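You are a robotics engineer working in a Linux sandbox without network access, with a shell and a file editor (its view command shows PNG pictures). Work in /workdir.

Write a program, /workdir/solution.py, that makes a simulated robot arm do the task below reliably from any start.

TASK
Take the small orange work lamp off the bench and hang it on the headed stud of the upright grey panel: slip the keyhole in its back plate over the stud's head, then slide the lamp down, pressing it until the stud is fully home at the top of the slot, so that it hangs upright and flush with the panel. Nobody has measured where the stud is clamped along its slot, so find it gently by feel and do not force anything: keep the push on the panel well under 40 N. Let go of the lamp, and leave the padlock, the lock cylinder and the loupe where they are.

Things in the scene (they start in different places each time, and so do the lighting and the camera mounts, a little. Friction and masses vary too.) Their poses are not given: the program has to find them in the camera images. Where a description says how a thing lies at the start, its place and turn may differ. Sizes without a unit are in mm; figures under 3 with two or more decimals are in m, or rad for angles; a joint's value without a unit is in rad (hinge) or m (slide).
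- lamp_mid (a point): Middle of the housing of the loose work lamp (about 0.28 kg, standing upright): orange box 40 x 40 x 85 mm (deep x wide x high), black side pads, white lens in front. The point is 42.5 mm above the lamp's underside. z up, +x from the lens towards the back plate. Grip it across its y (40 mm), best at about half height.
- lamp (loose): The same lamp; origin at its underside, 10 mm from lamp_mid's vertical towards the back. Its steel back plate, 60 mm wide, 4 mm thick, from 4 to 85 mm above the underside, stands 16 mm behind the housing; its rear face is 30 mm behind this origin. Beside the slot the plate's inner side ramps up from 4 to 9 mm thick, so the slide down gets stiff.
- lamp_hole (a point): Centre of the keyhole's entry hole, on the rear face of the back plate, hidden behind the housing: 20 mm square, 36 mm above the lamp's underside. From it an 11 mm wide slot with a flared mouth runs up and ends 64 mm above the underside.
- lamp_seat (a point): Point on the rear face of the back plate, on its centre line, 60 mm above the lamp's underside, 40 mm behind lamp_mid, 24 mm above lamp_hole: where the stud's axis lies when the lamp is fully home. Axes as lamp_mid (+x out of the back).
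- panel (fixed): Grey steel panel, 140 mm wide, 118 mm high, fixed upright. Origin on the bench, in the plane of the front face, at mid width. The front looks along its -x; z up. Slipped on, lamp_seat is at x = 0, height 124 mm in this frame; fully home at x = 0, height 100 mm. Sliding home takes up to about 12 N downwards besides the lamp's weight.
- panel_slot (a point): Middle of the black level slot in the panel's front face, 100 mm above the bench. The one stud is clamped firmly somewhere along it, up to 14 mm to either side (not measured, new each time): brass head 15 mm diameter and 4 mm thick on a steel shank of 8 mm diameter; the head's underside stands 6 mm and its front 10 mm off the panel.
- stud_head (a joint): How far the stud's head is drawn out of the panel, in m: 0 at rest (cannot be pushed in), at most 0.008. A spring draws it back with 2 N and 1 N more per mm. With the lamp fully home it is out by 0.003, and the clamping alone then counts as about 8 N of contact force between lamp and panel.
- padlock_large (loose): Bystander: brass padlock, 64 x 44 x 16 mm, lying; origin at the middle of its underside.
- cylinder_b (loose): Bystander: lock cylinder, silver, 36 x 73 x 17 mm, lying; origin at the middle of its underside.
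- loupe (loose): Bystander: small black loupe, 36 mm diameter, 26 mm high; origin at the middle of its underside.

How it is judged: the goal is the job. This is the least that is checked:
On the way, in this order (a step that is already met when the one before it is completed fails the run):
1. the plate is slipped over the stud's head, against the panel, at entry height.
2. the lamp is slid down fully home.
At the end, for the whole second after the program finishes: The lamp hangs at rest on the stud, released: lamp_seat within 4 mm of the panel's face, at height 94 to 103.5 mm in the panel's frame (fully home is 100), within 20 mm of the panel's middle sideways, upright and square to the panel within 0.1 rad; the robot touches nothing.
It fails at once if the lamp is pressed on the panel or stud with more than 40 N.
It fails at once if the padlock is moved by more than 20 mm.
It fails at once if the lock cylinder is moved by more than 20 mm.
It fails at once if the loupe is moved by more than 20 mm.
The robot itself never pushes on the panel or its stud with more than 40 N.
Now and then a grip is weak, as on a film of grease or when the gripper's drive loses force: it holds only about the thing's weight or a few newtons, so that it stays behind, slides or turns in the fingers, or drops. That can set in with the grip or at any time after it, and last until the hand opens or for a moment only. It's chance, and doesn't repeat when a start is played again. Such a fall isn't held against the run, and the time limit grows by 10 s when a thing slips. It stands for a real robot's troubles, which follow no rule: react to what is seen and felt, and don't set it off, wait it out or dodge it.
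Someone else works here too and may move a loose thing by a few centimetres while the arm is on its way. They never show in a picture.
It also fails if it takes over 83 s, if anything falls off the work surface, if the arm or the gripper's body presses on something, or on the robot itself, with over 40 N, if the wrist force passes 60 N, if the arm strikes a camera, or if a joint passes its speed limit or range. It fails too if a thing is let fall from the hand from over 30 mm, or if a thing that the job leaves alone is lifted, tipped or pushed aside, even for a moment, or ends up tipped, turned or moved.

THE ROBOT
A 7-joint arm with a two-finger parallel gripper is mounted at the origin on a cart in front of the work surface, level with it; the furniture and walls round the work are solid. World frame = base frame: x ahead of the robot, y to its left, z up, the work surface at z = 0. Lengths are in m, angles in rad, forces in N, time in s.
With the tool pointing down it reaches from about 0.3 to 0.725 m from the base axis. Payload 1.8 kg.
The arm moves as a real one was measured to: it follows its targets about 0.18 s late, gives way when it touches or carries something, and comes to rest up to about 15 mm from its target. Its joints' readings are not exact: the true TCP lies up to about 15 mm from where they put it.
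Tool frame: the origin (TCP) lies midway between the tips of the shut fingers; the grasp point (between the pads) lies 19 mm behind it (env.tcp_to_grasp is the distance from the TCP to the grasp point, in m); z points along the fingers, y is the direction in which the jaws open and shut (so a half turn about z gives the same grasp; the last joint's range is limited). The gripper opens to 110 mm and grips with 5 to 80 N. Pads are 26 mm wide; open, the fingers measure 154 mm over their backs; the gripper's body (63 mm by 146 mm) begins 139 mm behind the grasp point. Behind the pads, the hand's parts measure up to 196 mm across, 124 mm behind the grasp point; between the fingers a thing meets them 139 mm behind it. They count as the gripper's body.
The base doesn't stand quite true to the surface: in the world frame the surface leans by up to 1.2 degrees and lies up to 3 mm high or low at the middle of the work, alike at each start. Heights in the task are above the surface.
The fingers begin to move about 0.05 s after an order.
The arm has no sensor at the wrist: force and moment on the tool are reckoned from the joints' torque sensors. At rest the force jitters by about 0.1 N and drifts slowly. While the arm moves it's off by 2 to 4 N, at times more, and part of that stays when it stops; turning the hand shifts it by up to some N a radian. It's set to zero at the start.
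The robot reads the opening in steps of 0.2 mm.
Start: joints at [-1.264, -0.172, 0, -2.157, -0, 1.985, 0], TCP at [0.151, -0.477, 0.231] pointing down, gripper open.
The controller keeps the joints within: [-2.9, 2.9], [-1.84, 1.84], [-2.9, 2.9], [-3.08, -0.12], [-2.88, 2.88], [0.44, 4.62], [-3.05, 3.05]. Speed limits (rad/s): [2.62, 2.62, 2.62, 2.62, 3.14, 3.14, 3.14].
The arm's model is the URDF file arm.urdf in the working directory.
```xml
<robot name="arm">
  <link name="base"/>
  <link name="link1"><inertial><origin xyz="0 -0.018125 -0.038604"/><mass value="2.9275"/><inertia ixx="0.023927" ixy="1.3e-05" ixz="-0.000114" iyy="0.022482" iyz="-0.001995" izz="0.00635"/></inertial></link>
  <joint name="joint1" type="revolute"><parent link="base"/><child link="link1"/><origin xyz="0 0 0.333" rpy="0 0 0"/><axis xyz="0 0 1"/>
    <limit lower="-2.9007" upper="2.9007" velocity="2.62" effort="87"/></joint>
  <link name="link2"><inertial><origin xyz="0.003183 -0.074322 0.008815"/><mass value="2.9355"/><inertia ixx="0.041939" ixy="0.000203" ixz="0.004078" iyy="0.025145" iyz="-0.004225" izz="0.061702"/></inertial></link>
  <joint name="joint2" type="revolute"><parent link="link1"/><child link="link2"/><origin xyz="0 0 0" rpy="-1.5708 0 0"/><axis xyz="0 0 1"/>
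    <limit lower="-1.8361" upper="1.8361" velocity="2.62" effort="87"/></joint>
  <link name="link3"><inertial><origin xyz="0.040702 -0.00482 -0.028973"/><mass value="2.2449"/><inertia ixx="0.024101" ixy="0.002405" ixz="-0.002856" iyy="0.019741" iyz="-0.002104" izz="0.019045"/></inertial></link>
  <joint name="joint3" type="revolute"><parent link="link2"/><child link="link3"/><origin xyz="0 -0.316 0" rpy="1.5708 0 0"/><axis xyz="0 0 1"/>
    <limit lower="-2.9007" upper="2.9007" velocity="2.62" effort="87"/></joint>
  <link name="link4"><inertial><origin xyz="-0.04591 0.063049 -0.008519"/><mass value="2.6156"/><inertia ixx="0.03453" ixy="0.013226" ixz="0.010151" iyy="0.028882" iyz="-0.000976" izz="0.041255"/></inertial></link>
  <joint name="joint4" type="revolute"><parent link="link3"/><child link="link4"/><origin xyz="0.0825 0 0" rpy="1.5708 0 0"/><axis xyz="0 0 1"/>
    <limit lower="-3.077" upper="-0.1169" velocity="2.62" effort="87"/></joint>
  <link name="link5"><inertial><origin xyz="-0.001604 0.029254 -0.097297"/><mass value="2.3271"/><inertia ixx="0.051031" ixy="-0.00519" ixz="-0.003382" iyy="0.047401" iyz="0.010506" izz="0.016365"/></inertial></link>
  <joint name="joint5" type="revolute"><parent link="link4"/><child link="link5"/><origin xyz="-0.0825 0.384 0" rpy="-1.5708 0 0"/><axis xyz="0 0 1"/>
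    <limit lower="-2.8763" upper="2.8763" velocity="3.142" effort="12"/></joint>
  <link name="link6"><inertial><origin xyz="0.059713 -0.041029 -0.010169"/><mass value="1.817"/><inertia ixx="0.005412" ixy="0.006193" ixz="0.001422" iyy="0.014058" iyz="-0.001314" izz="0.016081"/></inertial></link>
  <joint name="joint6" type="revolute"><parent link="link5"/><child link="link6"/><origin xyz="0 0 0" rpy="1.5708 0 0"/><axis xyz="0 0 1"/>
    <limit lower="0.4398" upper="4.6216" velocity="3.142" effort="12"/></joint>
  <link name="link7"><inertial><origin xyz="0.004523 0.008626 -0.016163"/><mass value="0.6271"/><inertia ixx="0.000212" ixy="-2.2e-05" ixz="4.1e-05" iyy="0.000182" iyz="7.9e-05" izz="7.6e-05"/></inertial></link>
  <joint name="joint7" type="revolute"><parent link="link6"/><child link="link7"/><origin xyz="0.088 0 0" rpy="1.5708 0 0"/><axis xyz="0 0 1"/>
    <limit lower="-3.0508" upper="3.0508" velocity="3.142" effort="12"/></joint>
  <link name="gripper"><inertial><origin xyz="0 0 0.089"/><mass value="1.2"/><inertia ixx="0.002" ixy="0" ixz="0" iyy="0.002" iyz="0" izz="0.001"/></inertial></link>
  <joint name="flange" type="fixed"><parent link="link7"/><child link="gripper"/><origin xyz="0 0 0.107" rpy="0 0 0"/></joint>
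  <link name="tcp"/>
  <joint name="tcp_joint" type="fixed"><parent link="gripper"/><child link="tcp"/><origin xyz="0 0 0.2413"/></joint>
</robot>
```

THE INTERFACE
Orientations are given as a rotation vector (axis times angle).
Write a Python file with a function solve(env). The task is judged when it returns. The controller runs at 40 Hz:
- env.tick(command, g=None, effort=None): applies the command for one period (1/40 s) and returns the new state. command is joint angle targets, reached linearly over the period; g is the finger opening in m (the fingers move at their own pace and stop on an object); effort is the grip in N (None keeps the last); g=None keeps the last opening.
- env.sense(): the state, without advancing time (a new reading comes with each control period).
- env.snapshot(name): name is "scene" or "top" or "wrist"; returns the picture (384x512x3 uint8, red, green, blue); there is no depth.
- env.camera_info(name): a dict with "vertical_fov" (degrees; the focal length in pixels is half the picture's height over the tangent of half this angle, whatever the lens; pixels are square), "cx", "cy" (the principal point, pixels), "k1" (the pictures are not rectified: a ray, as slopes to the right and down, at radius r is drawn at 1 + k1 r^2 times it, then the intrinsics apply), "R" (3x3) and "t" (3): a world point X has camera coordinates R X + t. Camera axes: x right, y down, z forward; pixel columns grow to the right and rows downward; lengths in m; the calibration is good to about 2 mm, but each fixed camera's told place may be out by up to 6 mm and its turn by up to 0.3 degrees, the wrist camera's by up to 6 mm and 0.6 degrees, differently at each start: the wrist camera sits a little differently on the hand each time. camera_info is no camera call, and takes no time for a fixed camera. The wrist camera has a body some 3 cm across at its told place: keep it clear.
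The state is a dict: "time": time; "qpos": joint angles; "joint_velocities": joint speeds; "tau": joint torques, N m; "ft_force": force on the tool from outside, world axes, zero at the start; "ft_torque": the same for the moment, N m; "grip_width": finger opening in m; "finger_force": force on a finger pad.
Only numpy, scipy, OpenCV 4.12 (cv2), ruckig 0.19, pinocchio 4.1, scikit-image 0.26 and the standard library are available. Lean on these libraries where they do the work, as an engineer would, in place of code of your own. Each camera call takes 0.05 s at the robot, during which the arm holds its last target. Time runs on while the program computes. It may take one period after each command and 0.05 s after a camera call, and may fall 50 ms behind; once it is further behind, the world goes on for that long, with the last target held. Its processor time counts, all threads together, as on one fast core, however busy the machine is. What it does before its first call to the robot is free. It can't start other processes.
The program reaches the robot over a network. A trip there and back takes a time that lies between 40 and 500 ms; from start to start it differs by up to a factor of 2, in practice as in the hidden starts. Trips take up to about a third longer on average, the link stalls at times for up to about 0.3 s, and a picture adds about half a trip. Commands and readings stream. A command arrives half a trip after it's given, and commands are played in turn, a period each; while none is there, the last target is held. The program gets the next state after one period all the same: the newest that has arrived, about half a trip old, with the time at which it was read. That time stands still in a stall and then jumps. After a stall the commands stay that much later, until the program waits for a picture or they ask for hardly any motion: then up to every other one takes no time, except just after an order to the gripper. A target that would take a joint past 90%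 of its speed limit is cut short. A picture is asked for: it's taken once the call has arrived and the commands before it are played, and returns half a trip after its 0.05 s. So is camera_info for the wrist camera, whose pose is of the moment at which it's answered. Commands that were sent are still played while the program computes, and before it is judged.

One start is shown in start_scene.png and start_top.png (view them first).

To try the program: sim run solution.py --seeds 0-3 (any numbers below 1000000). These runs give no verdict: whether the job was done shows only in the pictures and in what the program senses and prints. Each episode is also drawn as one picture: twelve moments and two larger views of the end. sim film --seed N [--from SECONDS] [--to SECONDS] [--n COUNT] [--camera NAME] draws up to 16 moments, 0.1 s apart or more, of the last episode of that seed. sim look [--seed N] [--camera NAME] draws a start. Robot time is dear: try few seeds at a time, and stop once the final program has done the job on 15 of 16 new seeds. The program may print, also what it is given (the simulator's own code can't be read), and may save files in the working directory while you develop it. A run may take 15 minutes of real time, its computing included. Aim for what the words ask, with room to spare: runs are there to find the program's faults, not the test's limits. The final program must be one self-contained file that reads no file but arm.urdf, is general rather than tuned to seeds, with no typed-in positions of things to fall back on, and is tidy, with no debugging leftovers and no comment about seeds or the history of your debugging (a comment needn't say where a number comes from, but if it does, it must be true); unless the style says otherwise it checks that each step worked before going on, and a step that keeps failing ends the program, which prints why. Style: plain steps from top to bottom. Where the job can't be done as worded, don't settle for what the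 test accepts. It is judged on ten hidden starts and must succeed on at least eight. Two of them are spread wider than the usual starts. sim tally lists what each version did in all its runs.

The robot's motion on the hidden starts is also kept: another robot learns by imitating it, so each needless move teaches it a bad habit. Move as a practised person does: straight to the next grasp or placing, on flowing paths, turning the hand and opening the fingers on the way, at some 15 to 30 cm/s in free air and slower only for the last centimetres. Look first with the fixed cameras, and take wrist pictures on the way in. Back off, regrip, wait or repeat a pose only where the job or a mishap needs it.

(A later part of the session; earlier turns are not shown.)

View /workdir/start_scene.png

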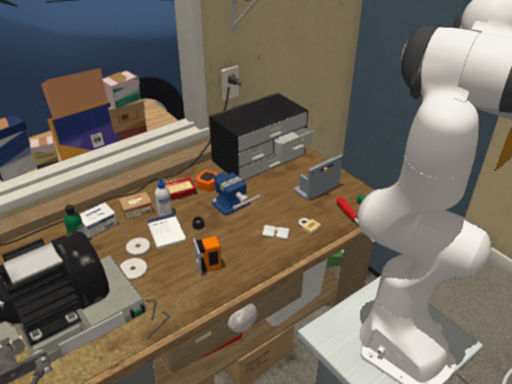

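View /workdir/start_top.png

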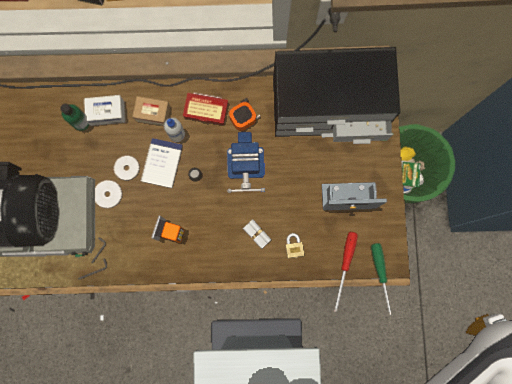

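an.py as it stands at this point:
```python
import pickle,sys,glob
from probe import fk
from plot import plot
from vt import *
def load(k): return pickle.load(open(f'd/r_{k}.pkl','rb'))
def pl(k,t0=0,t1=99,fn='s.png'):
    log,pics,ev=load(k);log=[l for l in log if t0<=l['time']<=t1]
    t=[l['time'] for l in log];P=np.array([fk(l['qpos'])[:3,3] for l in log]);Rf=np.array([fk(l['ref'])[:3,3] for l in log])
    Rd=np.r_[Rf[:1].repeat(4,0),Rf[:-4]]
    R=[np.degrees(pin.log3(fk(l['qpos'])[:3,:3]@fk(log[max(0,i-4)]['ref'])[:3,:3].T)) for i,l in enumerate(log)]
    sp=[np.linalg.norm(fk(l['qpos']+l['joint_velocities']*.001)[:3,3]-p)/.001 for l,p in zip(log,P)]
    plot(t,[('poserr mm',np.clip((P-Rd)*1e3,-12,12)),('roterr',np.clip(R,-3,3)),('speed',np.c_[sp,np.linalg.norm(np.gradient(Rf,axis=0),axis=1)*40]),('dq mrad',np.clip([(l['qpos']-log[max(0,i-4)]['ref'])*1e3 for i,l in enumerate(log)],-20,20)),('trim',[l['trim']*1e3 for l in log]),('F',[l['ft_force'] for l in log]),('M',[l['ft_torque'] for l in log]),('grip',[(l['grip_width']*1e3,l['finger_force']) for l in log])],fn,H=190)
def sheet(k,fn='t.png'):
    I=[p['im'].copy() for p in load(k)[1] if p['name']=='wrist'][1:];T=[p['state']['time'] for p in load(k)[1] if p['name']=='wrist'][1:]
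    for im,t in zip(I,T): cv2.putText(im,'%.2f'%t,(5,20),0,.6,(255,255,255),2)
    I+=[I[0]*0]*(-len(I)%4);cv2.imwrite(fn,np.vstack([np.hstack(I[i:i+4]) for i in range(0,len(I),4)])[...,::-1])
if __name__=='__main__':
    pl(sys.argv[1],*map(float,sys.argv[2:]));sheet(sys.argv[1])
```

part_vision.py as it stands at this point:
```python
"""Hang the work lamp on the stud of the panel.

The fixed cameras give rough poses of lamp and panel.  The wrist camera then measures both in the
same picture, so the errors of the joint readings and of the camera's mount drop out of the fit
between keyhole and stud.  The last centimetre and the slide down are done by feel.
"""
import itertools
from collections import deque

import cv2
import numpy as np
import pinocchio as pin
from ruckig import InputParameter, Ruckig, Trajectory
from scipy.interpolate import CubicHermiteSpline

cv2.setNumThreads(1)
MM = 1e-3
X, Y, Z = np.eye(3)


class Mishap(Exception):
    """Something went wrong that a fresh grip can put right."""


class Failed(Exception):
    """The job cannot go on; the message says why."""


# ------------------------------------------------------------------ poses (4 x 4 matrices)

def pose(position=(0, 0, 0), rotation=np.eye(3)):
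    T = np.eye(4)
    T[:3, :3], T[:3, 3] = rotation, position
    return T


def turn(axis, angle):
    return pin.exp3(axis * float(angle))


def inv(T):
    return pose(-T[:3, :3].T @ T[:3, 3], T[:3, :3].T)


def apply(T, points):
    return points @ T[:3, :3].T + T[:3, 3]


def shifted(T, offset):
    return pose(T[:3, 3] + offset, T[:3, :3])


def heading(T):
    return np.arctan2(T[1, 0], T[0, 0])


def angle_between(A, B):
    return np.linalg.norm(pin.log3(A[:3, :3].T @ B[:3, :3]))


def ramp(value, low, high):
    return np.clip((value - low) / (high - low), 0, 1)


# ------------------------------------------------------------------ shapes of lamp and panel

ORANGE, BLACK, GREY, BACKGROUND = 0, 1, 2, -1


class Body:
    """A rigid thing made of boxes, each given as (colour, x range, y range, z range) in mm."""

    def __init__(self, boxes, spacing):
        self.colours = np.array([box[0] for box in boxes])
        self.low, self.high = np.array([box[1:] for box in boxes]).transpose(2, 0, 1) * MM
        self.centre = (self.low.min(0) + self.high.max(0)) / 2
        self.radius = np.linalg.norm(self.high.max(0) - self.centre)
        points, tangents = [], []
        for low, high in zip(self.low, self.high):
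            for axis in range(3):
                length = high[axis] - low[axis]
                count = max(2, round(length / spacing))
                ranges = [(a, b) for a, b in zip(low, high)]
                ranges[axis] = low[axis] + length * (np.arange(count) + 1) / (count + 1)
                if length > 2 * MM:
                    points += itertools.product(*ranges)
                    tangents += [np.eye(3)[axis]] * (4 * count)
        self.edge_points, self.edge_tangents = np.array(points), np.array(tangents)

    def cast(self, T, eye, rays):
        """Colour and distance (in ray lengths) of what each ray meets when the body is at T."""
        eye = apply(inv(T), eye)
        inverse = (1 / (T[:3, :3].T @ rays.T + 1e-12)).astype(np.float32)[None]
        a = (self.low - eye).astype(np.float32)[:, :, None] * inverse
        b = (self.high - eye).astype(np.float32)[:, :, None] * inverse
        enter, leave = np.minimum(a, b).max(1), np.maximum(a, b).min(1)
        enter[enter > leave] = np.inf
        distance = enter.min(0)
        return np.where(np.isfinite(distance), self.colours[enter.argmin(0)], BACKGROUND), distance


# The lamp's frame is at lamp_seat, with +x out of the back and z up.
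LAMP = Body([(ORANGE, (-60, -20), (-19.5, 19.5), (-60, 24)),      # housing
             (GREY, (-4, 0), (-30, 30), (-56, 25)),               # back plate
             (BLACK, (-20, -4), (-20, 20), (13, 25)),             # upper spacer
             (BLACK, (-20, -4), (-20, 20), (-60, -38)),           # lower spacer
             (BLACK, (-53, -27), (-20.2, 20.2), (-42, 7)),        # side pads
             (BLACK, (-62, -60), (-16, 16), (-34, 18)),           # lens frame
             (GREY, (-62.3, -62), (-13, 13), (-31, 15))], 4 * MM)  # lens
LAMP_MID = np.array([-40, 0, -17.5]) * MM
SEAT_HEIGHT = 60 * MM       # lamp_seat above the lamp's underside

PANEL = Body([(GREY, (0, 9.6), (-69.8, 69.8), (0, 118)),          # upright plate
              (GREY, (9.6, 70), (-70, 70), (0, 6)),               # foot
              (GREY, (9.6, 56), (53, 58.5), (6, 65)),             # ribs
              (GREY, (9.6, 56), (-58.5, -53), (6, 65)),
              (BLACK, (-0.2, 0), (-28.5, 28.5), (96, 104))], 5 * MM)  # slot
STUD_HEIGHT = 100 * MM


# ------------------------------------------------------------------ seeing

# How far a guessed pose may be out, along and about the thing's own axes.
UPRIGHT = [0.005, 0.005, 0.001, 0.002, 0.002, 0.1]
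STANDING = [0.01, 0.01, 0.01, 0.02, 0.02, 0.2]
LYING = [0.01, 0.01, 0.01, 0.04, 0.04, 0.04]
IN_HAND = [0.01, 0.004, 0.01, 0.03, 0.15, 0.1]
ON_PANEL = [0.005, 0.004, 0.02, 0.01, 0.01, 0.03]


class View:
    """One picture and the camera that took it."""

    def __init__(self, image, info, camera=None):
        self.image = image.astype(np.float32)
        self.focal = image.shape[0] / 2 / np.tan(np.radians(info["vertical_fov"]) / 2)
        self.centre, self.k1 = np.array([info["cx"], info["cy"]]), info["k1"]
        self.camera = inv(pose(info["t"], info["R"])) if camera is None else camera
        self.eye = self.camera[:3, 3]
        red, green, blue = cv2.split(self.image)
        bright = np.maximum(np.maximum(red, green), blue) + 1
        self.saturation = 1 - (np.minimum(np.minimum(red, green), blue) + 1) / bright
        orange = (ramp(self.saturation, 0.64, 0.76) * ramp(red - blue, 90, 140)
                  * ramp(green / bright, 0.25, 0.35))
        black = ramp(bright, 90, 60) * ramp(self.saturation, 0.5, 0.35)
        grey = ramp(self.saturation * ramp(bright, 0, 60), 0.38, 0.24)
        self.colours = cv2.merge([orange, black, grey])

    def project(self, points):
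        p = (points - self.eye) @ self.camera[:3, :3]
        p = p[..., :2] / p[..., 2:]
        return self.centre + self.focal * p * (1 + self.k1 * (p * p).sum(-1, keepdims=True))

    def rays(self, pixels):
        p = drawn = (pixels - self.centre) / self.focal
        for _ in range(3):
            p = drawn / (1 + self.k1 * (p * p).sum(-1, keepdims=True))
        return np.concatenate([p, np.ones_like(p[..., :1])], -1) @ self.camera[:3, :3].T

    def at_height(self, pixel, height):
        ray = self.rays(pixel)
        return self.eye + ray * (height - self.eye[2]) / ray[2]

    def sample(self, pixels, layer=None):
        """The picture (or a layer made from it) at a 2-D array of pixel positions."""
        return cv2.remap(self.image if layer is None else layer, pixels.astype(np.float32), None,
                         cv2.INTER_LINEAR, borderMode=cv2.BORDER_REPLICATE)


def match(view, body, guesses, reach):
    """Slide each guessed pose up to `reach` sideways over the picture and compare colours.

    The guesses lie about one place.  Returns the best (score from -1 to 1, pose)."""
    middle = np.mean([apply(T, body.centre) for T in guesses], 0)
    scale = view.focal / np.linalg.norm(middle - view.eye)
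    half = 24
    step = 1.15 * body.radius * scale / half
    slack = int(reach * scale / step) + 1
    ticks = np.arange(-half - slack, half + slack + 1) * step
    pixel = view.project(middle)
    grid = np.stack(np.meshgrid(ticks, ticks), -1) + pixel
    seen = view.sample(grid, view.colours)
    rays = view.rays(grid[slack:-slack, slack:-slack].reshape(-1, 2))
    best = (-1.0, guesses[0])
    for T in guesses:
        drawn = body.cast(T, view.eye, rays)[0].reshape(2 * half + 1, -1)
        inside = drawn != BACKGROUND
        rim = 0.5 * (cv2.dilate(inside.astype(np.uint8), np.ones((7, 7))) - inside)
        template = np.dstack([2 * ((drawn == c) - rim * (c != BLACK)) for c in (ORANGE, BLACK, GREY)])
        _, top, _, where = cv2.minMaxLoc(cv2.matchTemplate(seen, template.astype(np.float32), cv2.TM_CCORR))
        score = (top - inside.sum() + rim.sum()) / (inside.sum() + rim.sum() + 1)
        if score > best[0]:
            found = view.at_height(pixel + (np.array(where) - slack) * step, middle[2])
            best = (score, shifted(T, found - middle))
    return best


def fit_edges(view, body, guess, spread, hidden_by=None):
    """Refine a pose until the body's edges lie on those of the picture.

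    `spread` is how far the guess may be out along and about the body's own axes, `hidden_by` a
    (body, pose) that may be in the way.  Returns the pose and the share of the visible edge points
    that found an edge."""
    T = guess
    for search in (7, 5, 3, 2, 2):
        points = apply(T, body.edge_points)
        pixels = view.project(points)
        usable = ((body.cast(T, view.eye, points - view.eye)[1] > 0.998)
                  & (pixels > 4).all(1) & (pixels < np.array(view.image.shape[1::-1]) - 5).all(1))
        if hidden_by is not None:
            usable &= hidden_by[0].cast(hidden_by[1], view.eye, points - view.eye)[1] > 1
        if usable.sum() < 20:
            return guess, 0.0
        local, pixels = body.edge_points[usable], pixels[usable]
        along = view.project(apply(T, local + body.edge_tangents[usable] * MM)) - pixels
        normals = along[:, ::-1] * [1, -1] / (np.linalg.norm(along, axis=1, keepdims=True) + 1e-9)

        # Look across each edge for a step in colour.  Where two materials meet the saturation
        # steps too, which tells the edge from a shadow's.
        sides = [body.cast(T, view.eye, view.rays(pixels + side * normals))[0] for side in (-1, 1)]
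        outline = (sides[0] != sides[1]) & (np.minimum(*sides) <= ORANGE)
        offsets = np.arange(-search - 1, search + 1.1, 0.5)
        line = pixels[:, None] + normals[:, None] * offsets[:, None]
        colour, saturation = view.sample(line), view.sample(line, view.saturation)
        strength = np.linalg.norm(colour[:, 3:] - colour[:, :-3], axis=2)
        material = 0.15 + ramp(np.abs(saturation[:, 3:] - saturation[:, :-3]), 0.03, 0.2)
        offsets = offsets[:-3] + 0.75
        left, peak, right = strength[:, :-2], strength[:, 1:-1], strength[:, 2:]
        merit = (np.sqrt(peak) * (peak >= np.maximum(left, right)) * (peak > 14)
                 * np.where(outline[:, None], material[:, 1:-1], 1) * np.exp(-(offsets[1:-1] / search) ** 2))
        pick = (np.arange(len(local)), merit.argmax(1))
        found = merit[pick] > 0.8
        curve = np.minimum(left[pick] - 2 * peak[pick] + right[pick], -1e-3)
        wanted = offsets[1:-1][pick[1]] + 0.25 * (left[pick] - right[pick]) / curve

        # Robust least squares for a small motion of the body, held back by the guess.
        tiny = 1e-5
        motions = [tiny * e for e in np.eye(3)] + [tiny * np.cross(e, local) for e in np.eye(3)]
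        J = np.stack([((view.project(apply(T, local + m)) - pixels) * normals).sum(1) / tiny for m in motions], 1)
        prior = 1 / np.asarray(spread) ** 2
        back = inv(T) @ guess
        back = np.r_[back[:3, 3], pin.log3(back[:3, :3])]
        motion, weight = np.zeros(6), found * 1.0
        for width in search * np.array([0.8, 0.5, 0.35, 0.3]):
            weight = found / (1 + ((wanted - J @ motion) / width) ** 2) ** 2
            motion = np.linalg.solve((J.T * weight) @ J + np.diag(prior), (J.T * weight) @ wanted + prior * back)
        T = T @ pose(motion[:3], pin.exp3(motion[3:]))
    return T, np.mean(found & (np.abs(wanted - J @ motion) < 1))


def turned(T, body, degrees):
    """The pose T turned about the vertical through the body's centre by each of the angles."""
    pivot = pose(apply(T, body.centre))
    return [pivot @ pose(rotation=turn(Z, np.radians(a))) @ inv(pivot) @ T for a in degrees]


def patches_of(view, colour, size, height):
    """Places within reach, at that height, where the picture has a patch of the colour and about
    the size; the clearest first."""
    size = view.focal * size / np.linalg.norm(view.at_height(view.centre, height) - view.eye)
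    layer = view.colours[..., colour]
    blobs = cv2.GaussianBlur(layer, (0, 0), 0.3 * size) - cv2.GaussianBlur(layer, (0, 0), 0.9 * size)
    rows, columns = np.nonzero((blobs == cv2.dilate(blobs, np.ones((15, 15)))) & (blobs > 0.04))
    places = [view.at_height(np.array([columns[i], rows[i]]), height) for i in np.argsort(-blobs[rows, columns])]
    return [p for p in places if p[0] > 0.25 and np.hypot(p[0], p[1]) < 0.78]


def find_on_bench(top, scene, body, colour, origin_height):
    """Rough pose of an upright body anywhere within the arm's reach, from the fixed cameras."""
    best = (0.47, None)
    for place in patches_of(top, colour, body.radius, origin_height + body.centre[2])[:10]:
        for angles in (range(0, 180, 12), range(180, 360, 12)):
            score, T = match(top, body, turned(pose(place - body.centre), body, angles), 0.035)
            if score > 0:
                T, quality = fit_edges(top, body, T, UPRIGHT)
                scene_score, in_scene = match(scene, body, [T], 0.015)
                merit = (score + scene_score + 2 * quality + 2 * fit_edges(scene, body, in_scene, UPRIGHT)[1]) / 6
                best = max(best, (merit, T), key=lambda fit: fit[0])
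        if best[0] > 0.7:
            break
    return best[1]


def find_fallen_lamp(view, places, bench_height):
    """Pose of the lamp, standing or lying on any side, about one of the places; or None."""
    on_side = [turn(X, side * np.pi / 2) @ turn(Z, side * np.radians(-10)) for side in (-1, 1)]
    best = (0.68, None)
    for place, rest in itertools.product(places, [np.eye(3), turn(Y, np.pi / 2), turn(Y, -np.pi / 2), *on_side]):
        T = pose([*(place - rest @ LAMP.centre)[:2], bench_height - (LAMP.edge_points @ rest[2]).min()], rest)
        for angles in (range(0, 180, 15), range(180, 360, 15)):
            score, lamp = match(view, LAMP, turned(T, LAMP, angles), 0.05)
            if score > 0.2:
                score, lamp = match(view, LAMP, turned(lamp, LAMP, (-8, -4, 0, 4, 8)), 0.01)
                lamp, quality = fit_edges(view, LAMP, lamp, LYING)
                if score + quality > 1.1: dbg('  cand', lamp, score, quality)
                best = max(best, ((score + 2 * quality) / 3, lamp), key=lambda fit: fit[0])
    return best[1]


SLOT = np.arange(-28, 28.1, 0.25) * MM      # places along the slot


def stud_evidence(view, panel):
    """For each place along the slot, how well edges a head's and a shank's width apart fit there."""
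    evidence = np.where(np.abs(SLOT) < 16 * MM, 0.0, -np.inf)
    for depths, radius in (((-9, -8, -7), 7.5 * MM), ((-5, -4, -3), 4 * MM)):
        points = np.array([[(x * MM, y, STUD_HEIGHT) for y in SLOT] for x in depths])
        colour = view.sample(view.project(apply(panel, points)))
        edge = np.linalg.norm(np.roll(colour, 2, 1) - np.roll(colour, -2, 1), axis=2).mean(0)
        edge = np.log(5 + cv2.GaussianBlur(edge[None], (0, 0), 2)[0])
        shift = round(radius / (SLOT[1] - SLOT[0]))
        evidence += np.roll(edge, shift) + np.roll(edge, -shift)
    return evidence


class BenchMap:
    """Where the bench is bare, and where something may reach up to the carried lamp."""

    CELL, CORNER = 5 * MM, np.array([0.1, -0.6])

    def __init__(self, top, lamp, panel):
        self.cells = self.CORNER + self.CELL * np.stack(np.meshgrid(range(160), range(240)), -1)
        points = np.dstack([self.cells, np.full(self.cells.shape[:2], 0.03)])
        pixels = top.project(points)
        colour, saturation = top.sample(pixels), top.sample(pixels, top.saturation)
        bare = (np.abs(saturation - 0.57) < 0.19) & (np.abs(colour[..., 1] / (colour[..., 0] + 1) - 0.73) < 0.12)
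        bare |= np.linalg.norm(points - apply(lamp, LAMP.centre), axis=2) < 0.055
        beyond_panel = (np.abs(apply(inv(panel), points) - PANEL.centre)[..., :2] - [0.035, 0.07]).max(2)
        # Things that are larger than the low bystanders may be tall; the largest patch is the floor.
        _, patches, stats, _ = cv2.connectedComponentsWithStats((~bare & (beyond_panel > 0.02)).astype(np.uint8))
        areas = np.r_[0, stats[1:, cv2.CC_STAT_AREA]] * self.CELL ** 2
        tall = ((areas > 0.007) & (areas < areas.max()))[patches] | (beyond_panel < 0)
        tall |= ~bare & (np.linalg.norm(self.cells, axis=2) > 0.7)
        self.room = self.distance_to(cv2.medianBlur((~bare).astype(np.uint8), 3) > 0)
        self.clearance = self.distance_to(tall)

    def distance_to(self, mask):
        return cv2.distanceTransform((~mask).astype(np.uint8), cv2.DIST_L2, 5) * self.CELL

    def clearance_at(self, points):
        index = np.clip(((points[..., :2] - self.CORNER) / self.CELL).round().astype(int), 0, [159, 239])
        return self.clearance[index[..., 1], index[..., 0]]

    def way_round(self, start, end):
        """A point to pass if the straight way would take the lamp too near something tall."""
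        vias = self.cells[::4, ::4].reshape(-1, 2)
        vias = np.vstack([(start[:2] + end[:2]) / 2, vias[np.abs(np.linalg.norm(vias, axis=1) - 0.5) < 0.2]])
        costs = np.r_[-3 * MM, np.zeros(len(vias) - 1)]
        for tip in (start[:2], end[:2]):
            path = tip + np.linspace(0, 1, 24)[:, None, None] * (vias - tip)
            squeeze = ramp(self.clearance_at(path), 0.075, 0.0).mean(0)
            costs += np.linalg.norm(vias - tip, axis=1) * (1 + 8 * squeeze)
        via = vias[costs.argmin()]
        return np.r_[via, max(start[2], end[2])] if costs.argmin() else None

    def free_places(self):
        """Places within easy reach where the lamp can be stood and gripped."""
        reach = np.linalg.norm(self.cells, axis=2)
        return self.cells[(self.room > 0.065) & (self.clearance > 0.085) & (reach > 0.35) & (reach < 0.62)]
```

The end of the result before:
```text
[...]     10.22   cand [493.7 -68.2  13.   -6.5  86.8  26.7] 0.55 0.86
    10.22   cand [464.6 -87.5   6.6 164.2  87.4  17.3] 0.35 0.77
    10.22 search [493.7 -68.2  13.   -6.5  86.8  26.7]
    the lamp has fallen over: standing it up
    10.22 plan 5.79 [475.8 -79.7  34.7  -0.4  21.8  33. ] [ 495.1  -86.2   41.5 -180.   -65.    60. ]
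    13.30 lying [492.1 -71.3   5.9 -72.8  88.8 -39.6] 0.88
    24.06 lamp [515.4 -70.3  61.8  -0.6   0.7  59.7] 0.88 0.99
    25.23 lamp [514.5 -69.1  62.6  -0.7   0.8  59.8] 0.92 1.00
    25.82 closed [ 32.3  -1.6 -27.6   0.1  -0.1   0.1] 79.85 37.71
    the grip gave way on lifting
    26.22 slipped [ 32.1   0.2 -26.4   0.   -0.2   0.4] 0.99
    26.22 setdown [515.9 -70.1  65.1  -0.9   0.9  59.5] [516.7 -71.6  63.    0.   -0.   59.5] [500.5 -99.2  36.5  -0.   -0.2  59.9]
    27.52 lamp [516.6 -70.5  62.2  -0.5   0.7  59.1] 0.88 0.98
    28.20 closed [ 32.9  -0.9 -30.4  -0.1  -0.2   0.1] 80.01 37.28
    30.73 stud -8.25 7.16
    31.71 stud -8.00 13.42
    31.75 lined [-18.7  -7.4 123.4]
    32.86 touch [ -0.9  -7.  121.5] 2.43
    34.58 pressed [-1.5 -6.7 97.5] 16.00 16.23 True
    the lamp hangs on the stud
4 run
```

```bash
cd /workdir; python3 an.py 78373; sim film --seed 17 --from 7 --to 25 --n 16
```

View /workdir/t.png

```text
picture: /workdir/pics/part_0_17.png
```

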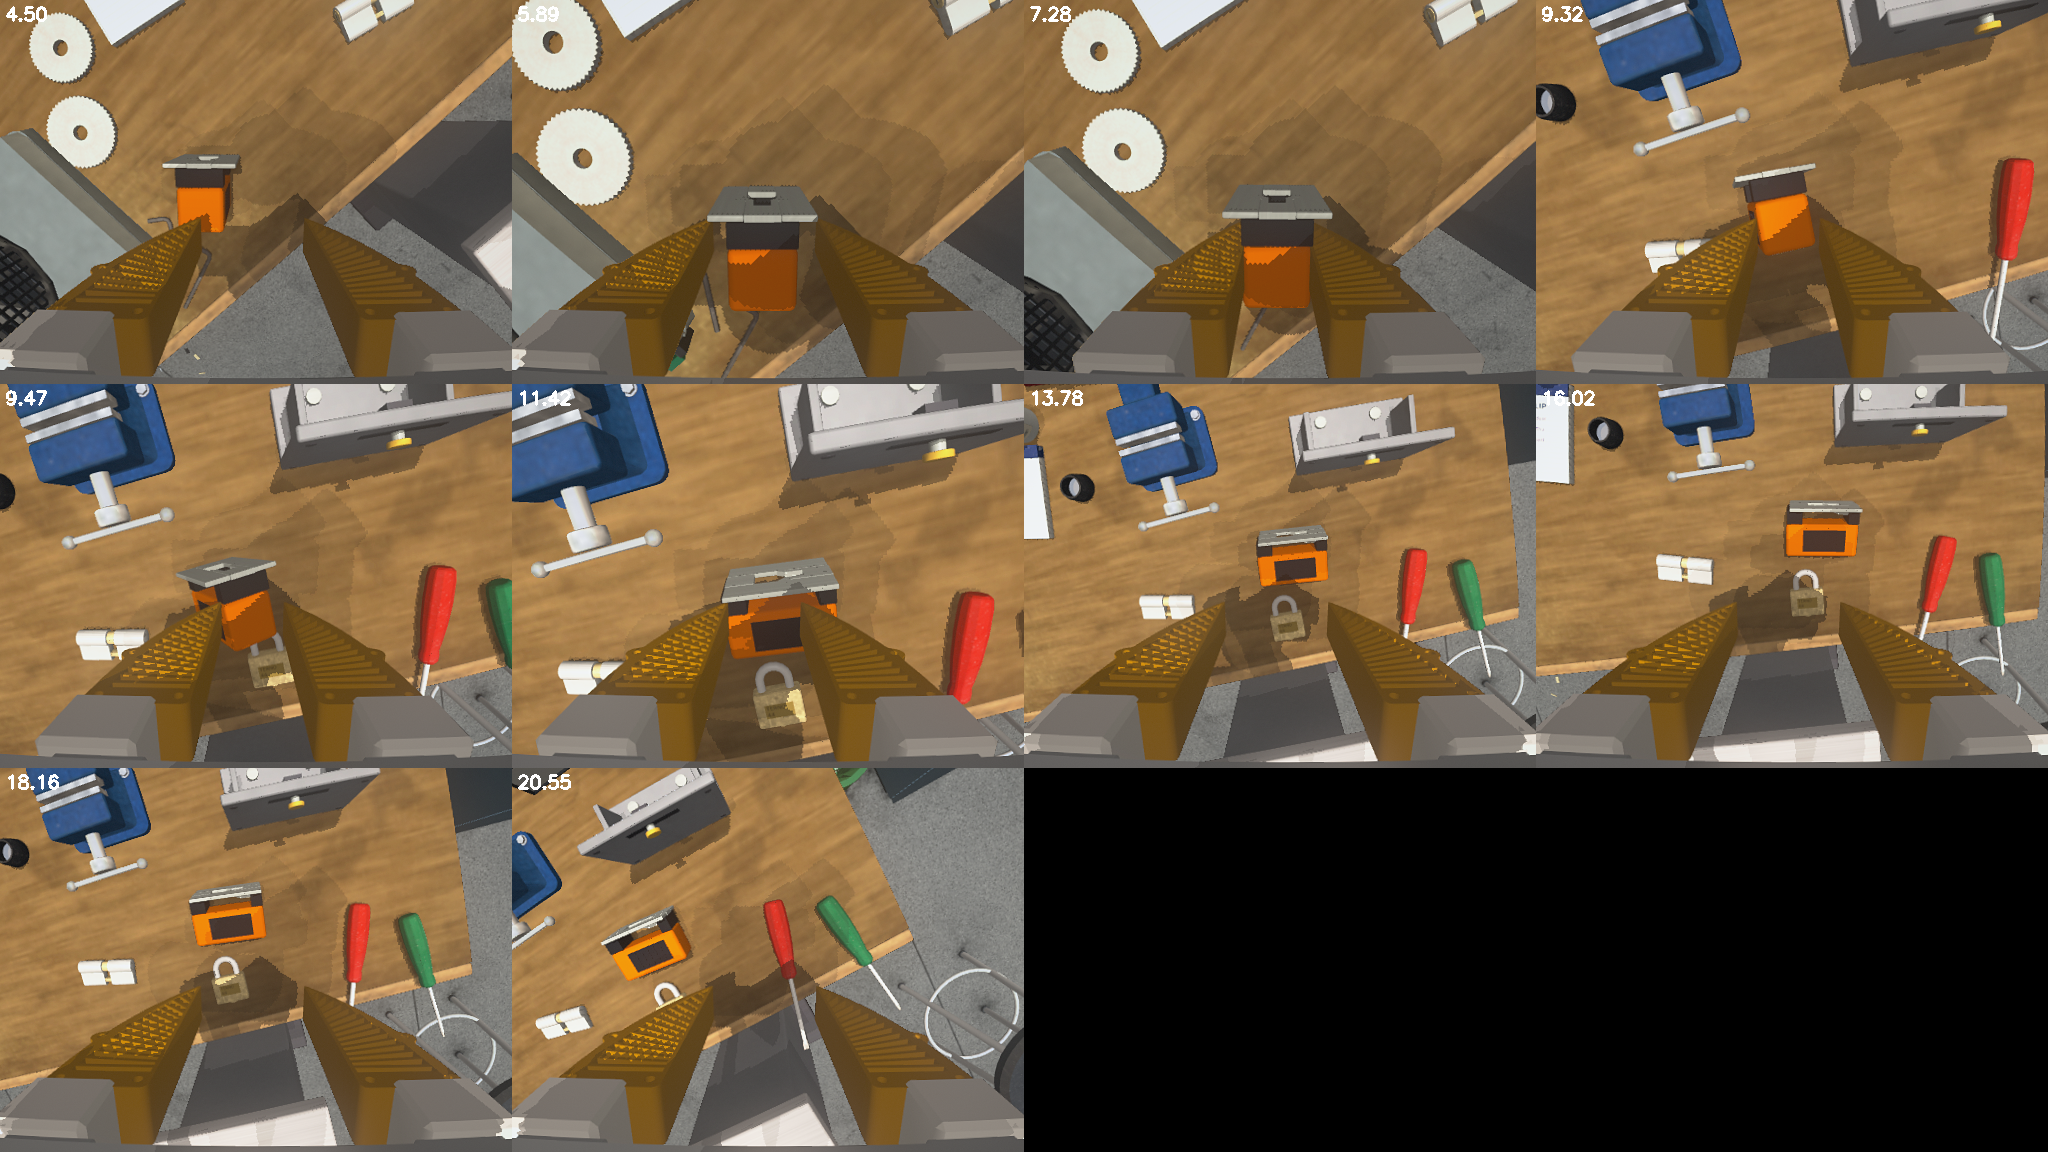

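```bash
cd /workdir; export OMP_NUM_THREADS=1 OPENBLAS_NUM_THREADS=1; sed -i 's/side \* np.radians(-10)/side * np.radians(10)/' part_vision.py; cat > fl.py <<'E'
from an import *
import part_vision as pv
pv.dbg=lambda n,T,s,q:print('   ',show(T),round(s,2),round(q,2))
out=[]
for k,ids in(('78373',(6,7,8,9)),('89193',(4,5))):
    W=[p for p in load(k)[1] if 'camera' in p]
    for i in ids:
        p=W[i];v=View(p['im'],p['info'],p['camera']);t=time.process_time()
        T=find_fallen_lamp(v,[p['tool'][:3,3]+.04*p['tool'][:3,0],*patches_of(v,ORANGE,.04,.04)[:3]],0.001);print(k,i,time.process_time()-t)
        if T is None: continue
        u=v.project(apply(T,LAMP.centre)).astype(int);u=np.clip(u,70,[442,314]);out.append(draw(v,[(LAMP,T)],4,(u[0]-70,u[1]-70,u[0]+70,u[1]+70)))
out+=[out[0]*0]*(-len(out)%3);cv2.imwrite('t.png',np.vstack([np.hstack(out[i:i+3]) for i in range(0,len(out),3)]))
E
python3 fl.py
```

View /workdir/t.png

View /workdir/pics/part_0_17.png

```text
    [509.2 -96.5  32.3 -91.  -10.4  -7.9] 0.53 0.73
    [509.2 -96.6  30.2 -91.  -10.5  -7.8] 0.52 0.72
    [ 504.7 -127.2   35.4   89.2  -10.2   -8. ] 0.55 0.77
    [ 504.7 -127.2   35.4   89.2  -10.2   -8. ] 0.55 0.77
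    [509.2 -96.6  31.6 -91.  -10.4  -7.9] 0.45 0.73
    [509.2 -96.6  28.2 -91.1 -10.6  -7.9] 0.46 0.72
    [ 504.7 -127.2   35.5   89.2  -10.2   -8. ] 0.48 0.77
    [ 504.7 -127.2   35.4   89.2  -10.2   -8. ] 0.49 0.77
    [509.1 -96.5  32.7 -91.  -10.4  -7.9] 0.51 0.72
    [509.2 -96.6  29.5 -91.  -10.5  -7.8] 0.51 0.75
    [ 504.7 -127.2   35.4   89.2  -10.2   -8. ] 0.54 0.77
    [ 504.7 -127.2   35.4   89.2  -10.2   -8. ] 0.55 0.77
78373 6 0.881077477
    [508.9 -93.9  25.7 -91.8 -10.3  -7.9] 0.63 0.69
    [509.  -94.   25.7 -91.4 -10.2  -8.3] 0.63 0.75
    [ 504.2 -128.1   33.1   89.6  -10.1   -8. ] 0.65 0.8
    [ 504.2 -128.1   33.1   89.6  -10.1   -8. ] 0.65 0.8
    [508.9 -93.9  25.6 -91.7 -10.3  -7.9] 0.62 0.69
    [509.  -94.   25.6 -91.5 -10.2  -8.2] 0.62 0.75
    [ 504.2 -128.1   33.1   89.6  -10.1   -8. ] 0.66 0.8
    [ 504.2 -128.1   33.2   89.6  -10.1   -8. ] 0.65 0.8
    [508.9 -93.9  25.5 -91.9 -10.2  -7.9] 0.57 0.69
    [509.  -94.   25.6 -91.4 -10.2  -8.2] 0.58 0.75
    [ 504.2 -128.1   33.1   89.6  -10.1   -8. ] 0.61 0.8
    [ 504.2 -128.1   33.2   89.6  -10.1   -7.9] 0.62 0.8
78373 7 0.8847975209999999
    [507.9 -92.   27.2 -89.8  -9.   -8. ] 0.66 0.81
    [507.9 -92.   27.1 -89.8  -9.   -7.9] 0.67 0.81
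    [ 503.3 -128.3   29.8   90.4  -10.1   -8. ] 0.71 0.85
    [ 503.3 -128.3   29.8   90.4  -10.1   -8. ] 0.7 0.85
    [507.9 -92.   27.2 -89.8  -9.   -7.9] 0.67 0.81
    [507.9 -92.   27.2 -89.8  -9.   -7.9] 0.66 0.81
    [ 503.3 -128.3   29.8   90.4  -10.1   -8. ] 0.7 0.85
    [ 503.3 -128.3   29.9   90.4  -10.1   -8. ] 0.69 0.85
78373 8 0.8464720809999999
Traceback (most recent call last):
  File "/workdir/fl.py", line 8, in <module>
    p=W[i];v=View(p['im'],p['info'],p['camera']);t=time.process_time()
      ~^^^
IndexError: list index out of range
```

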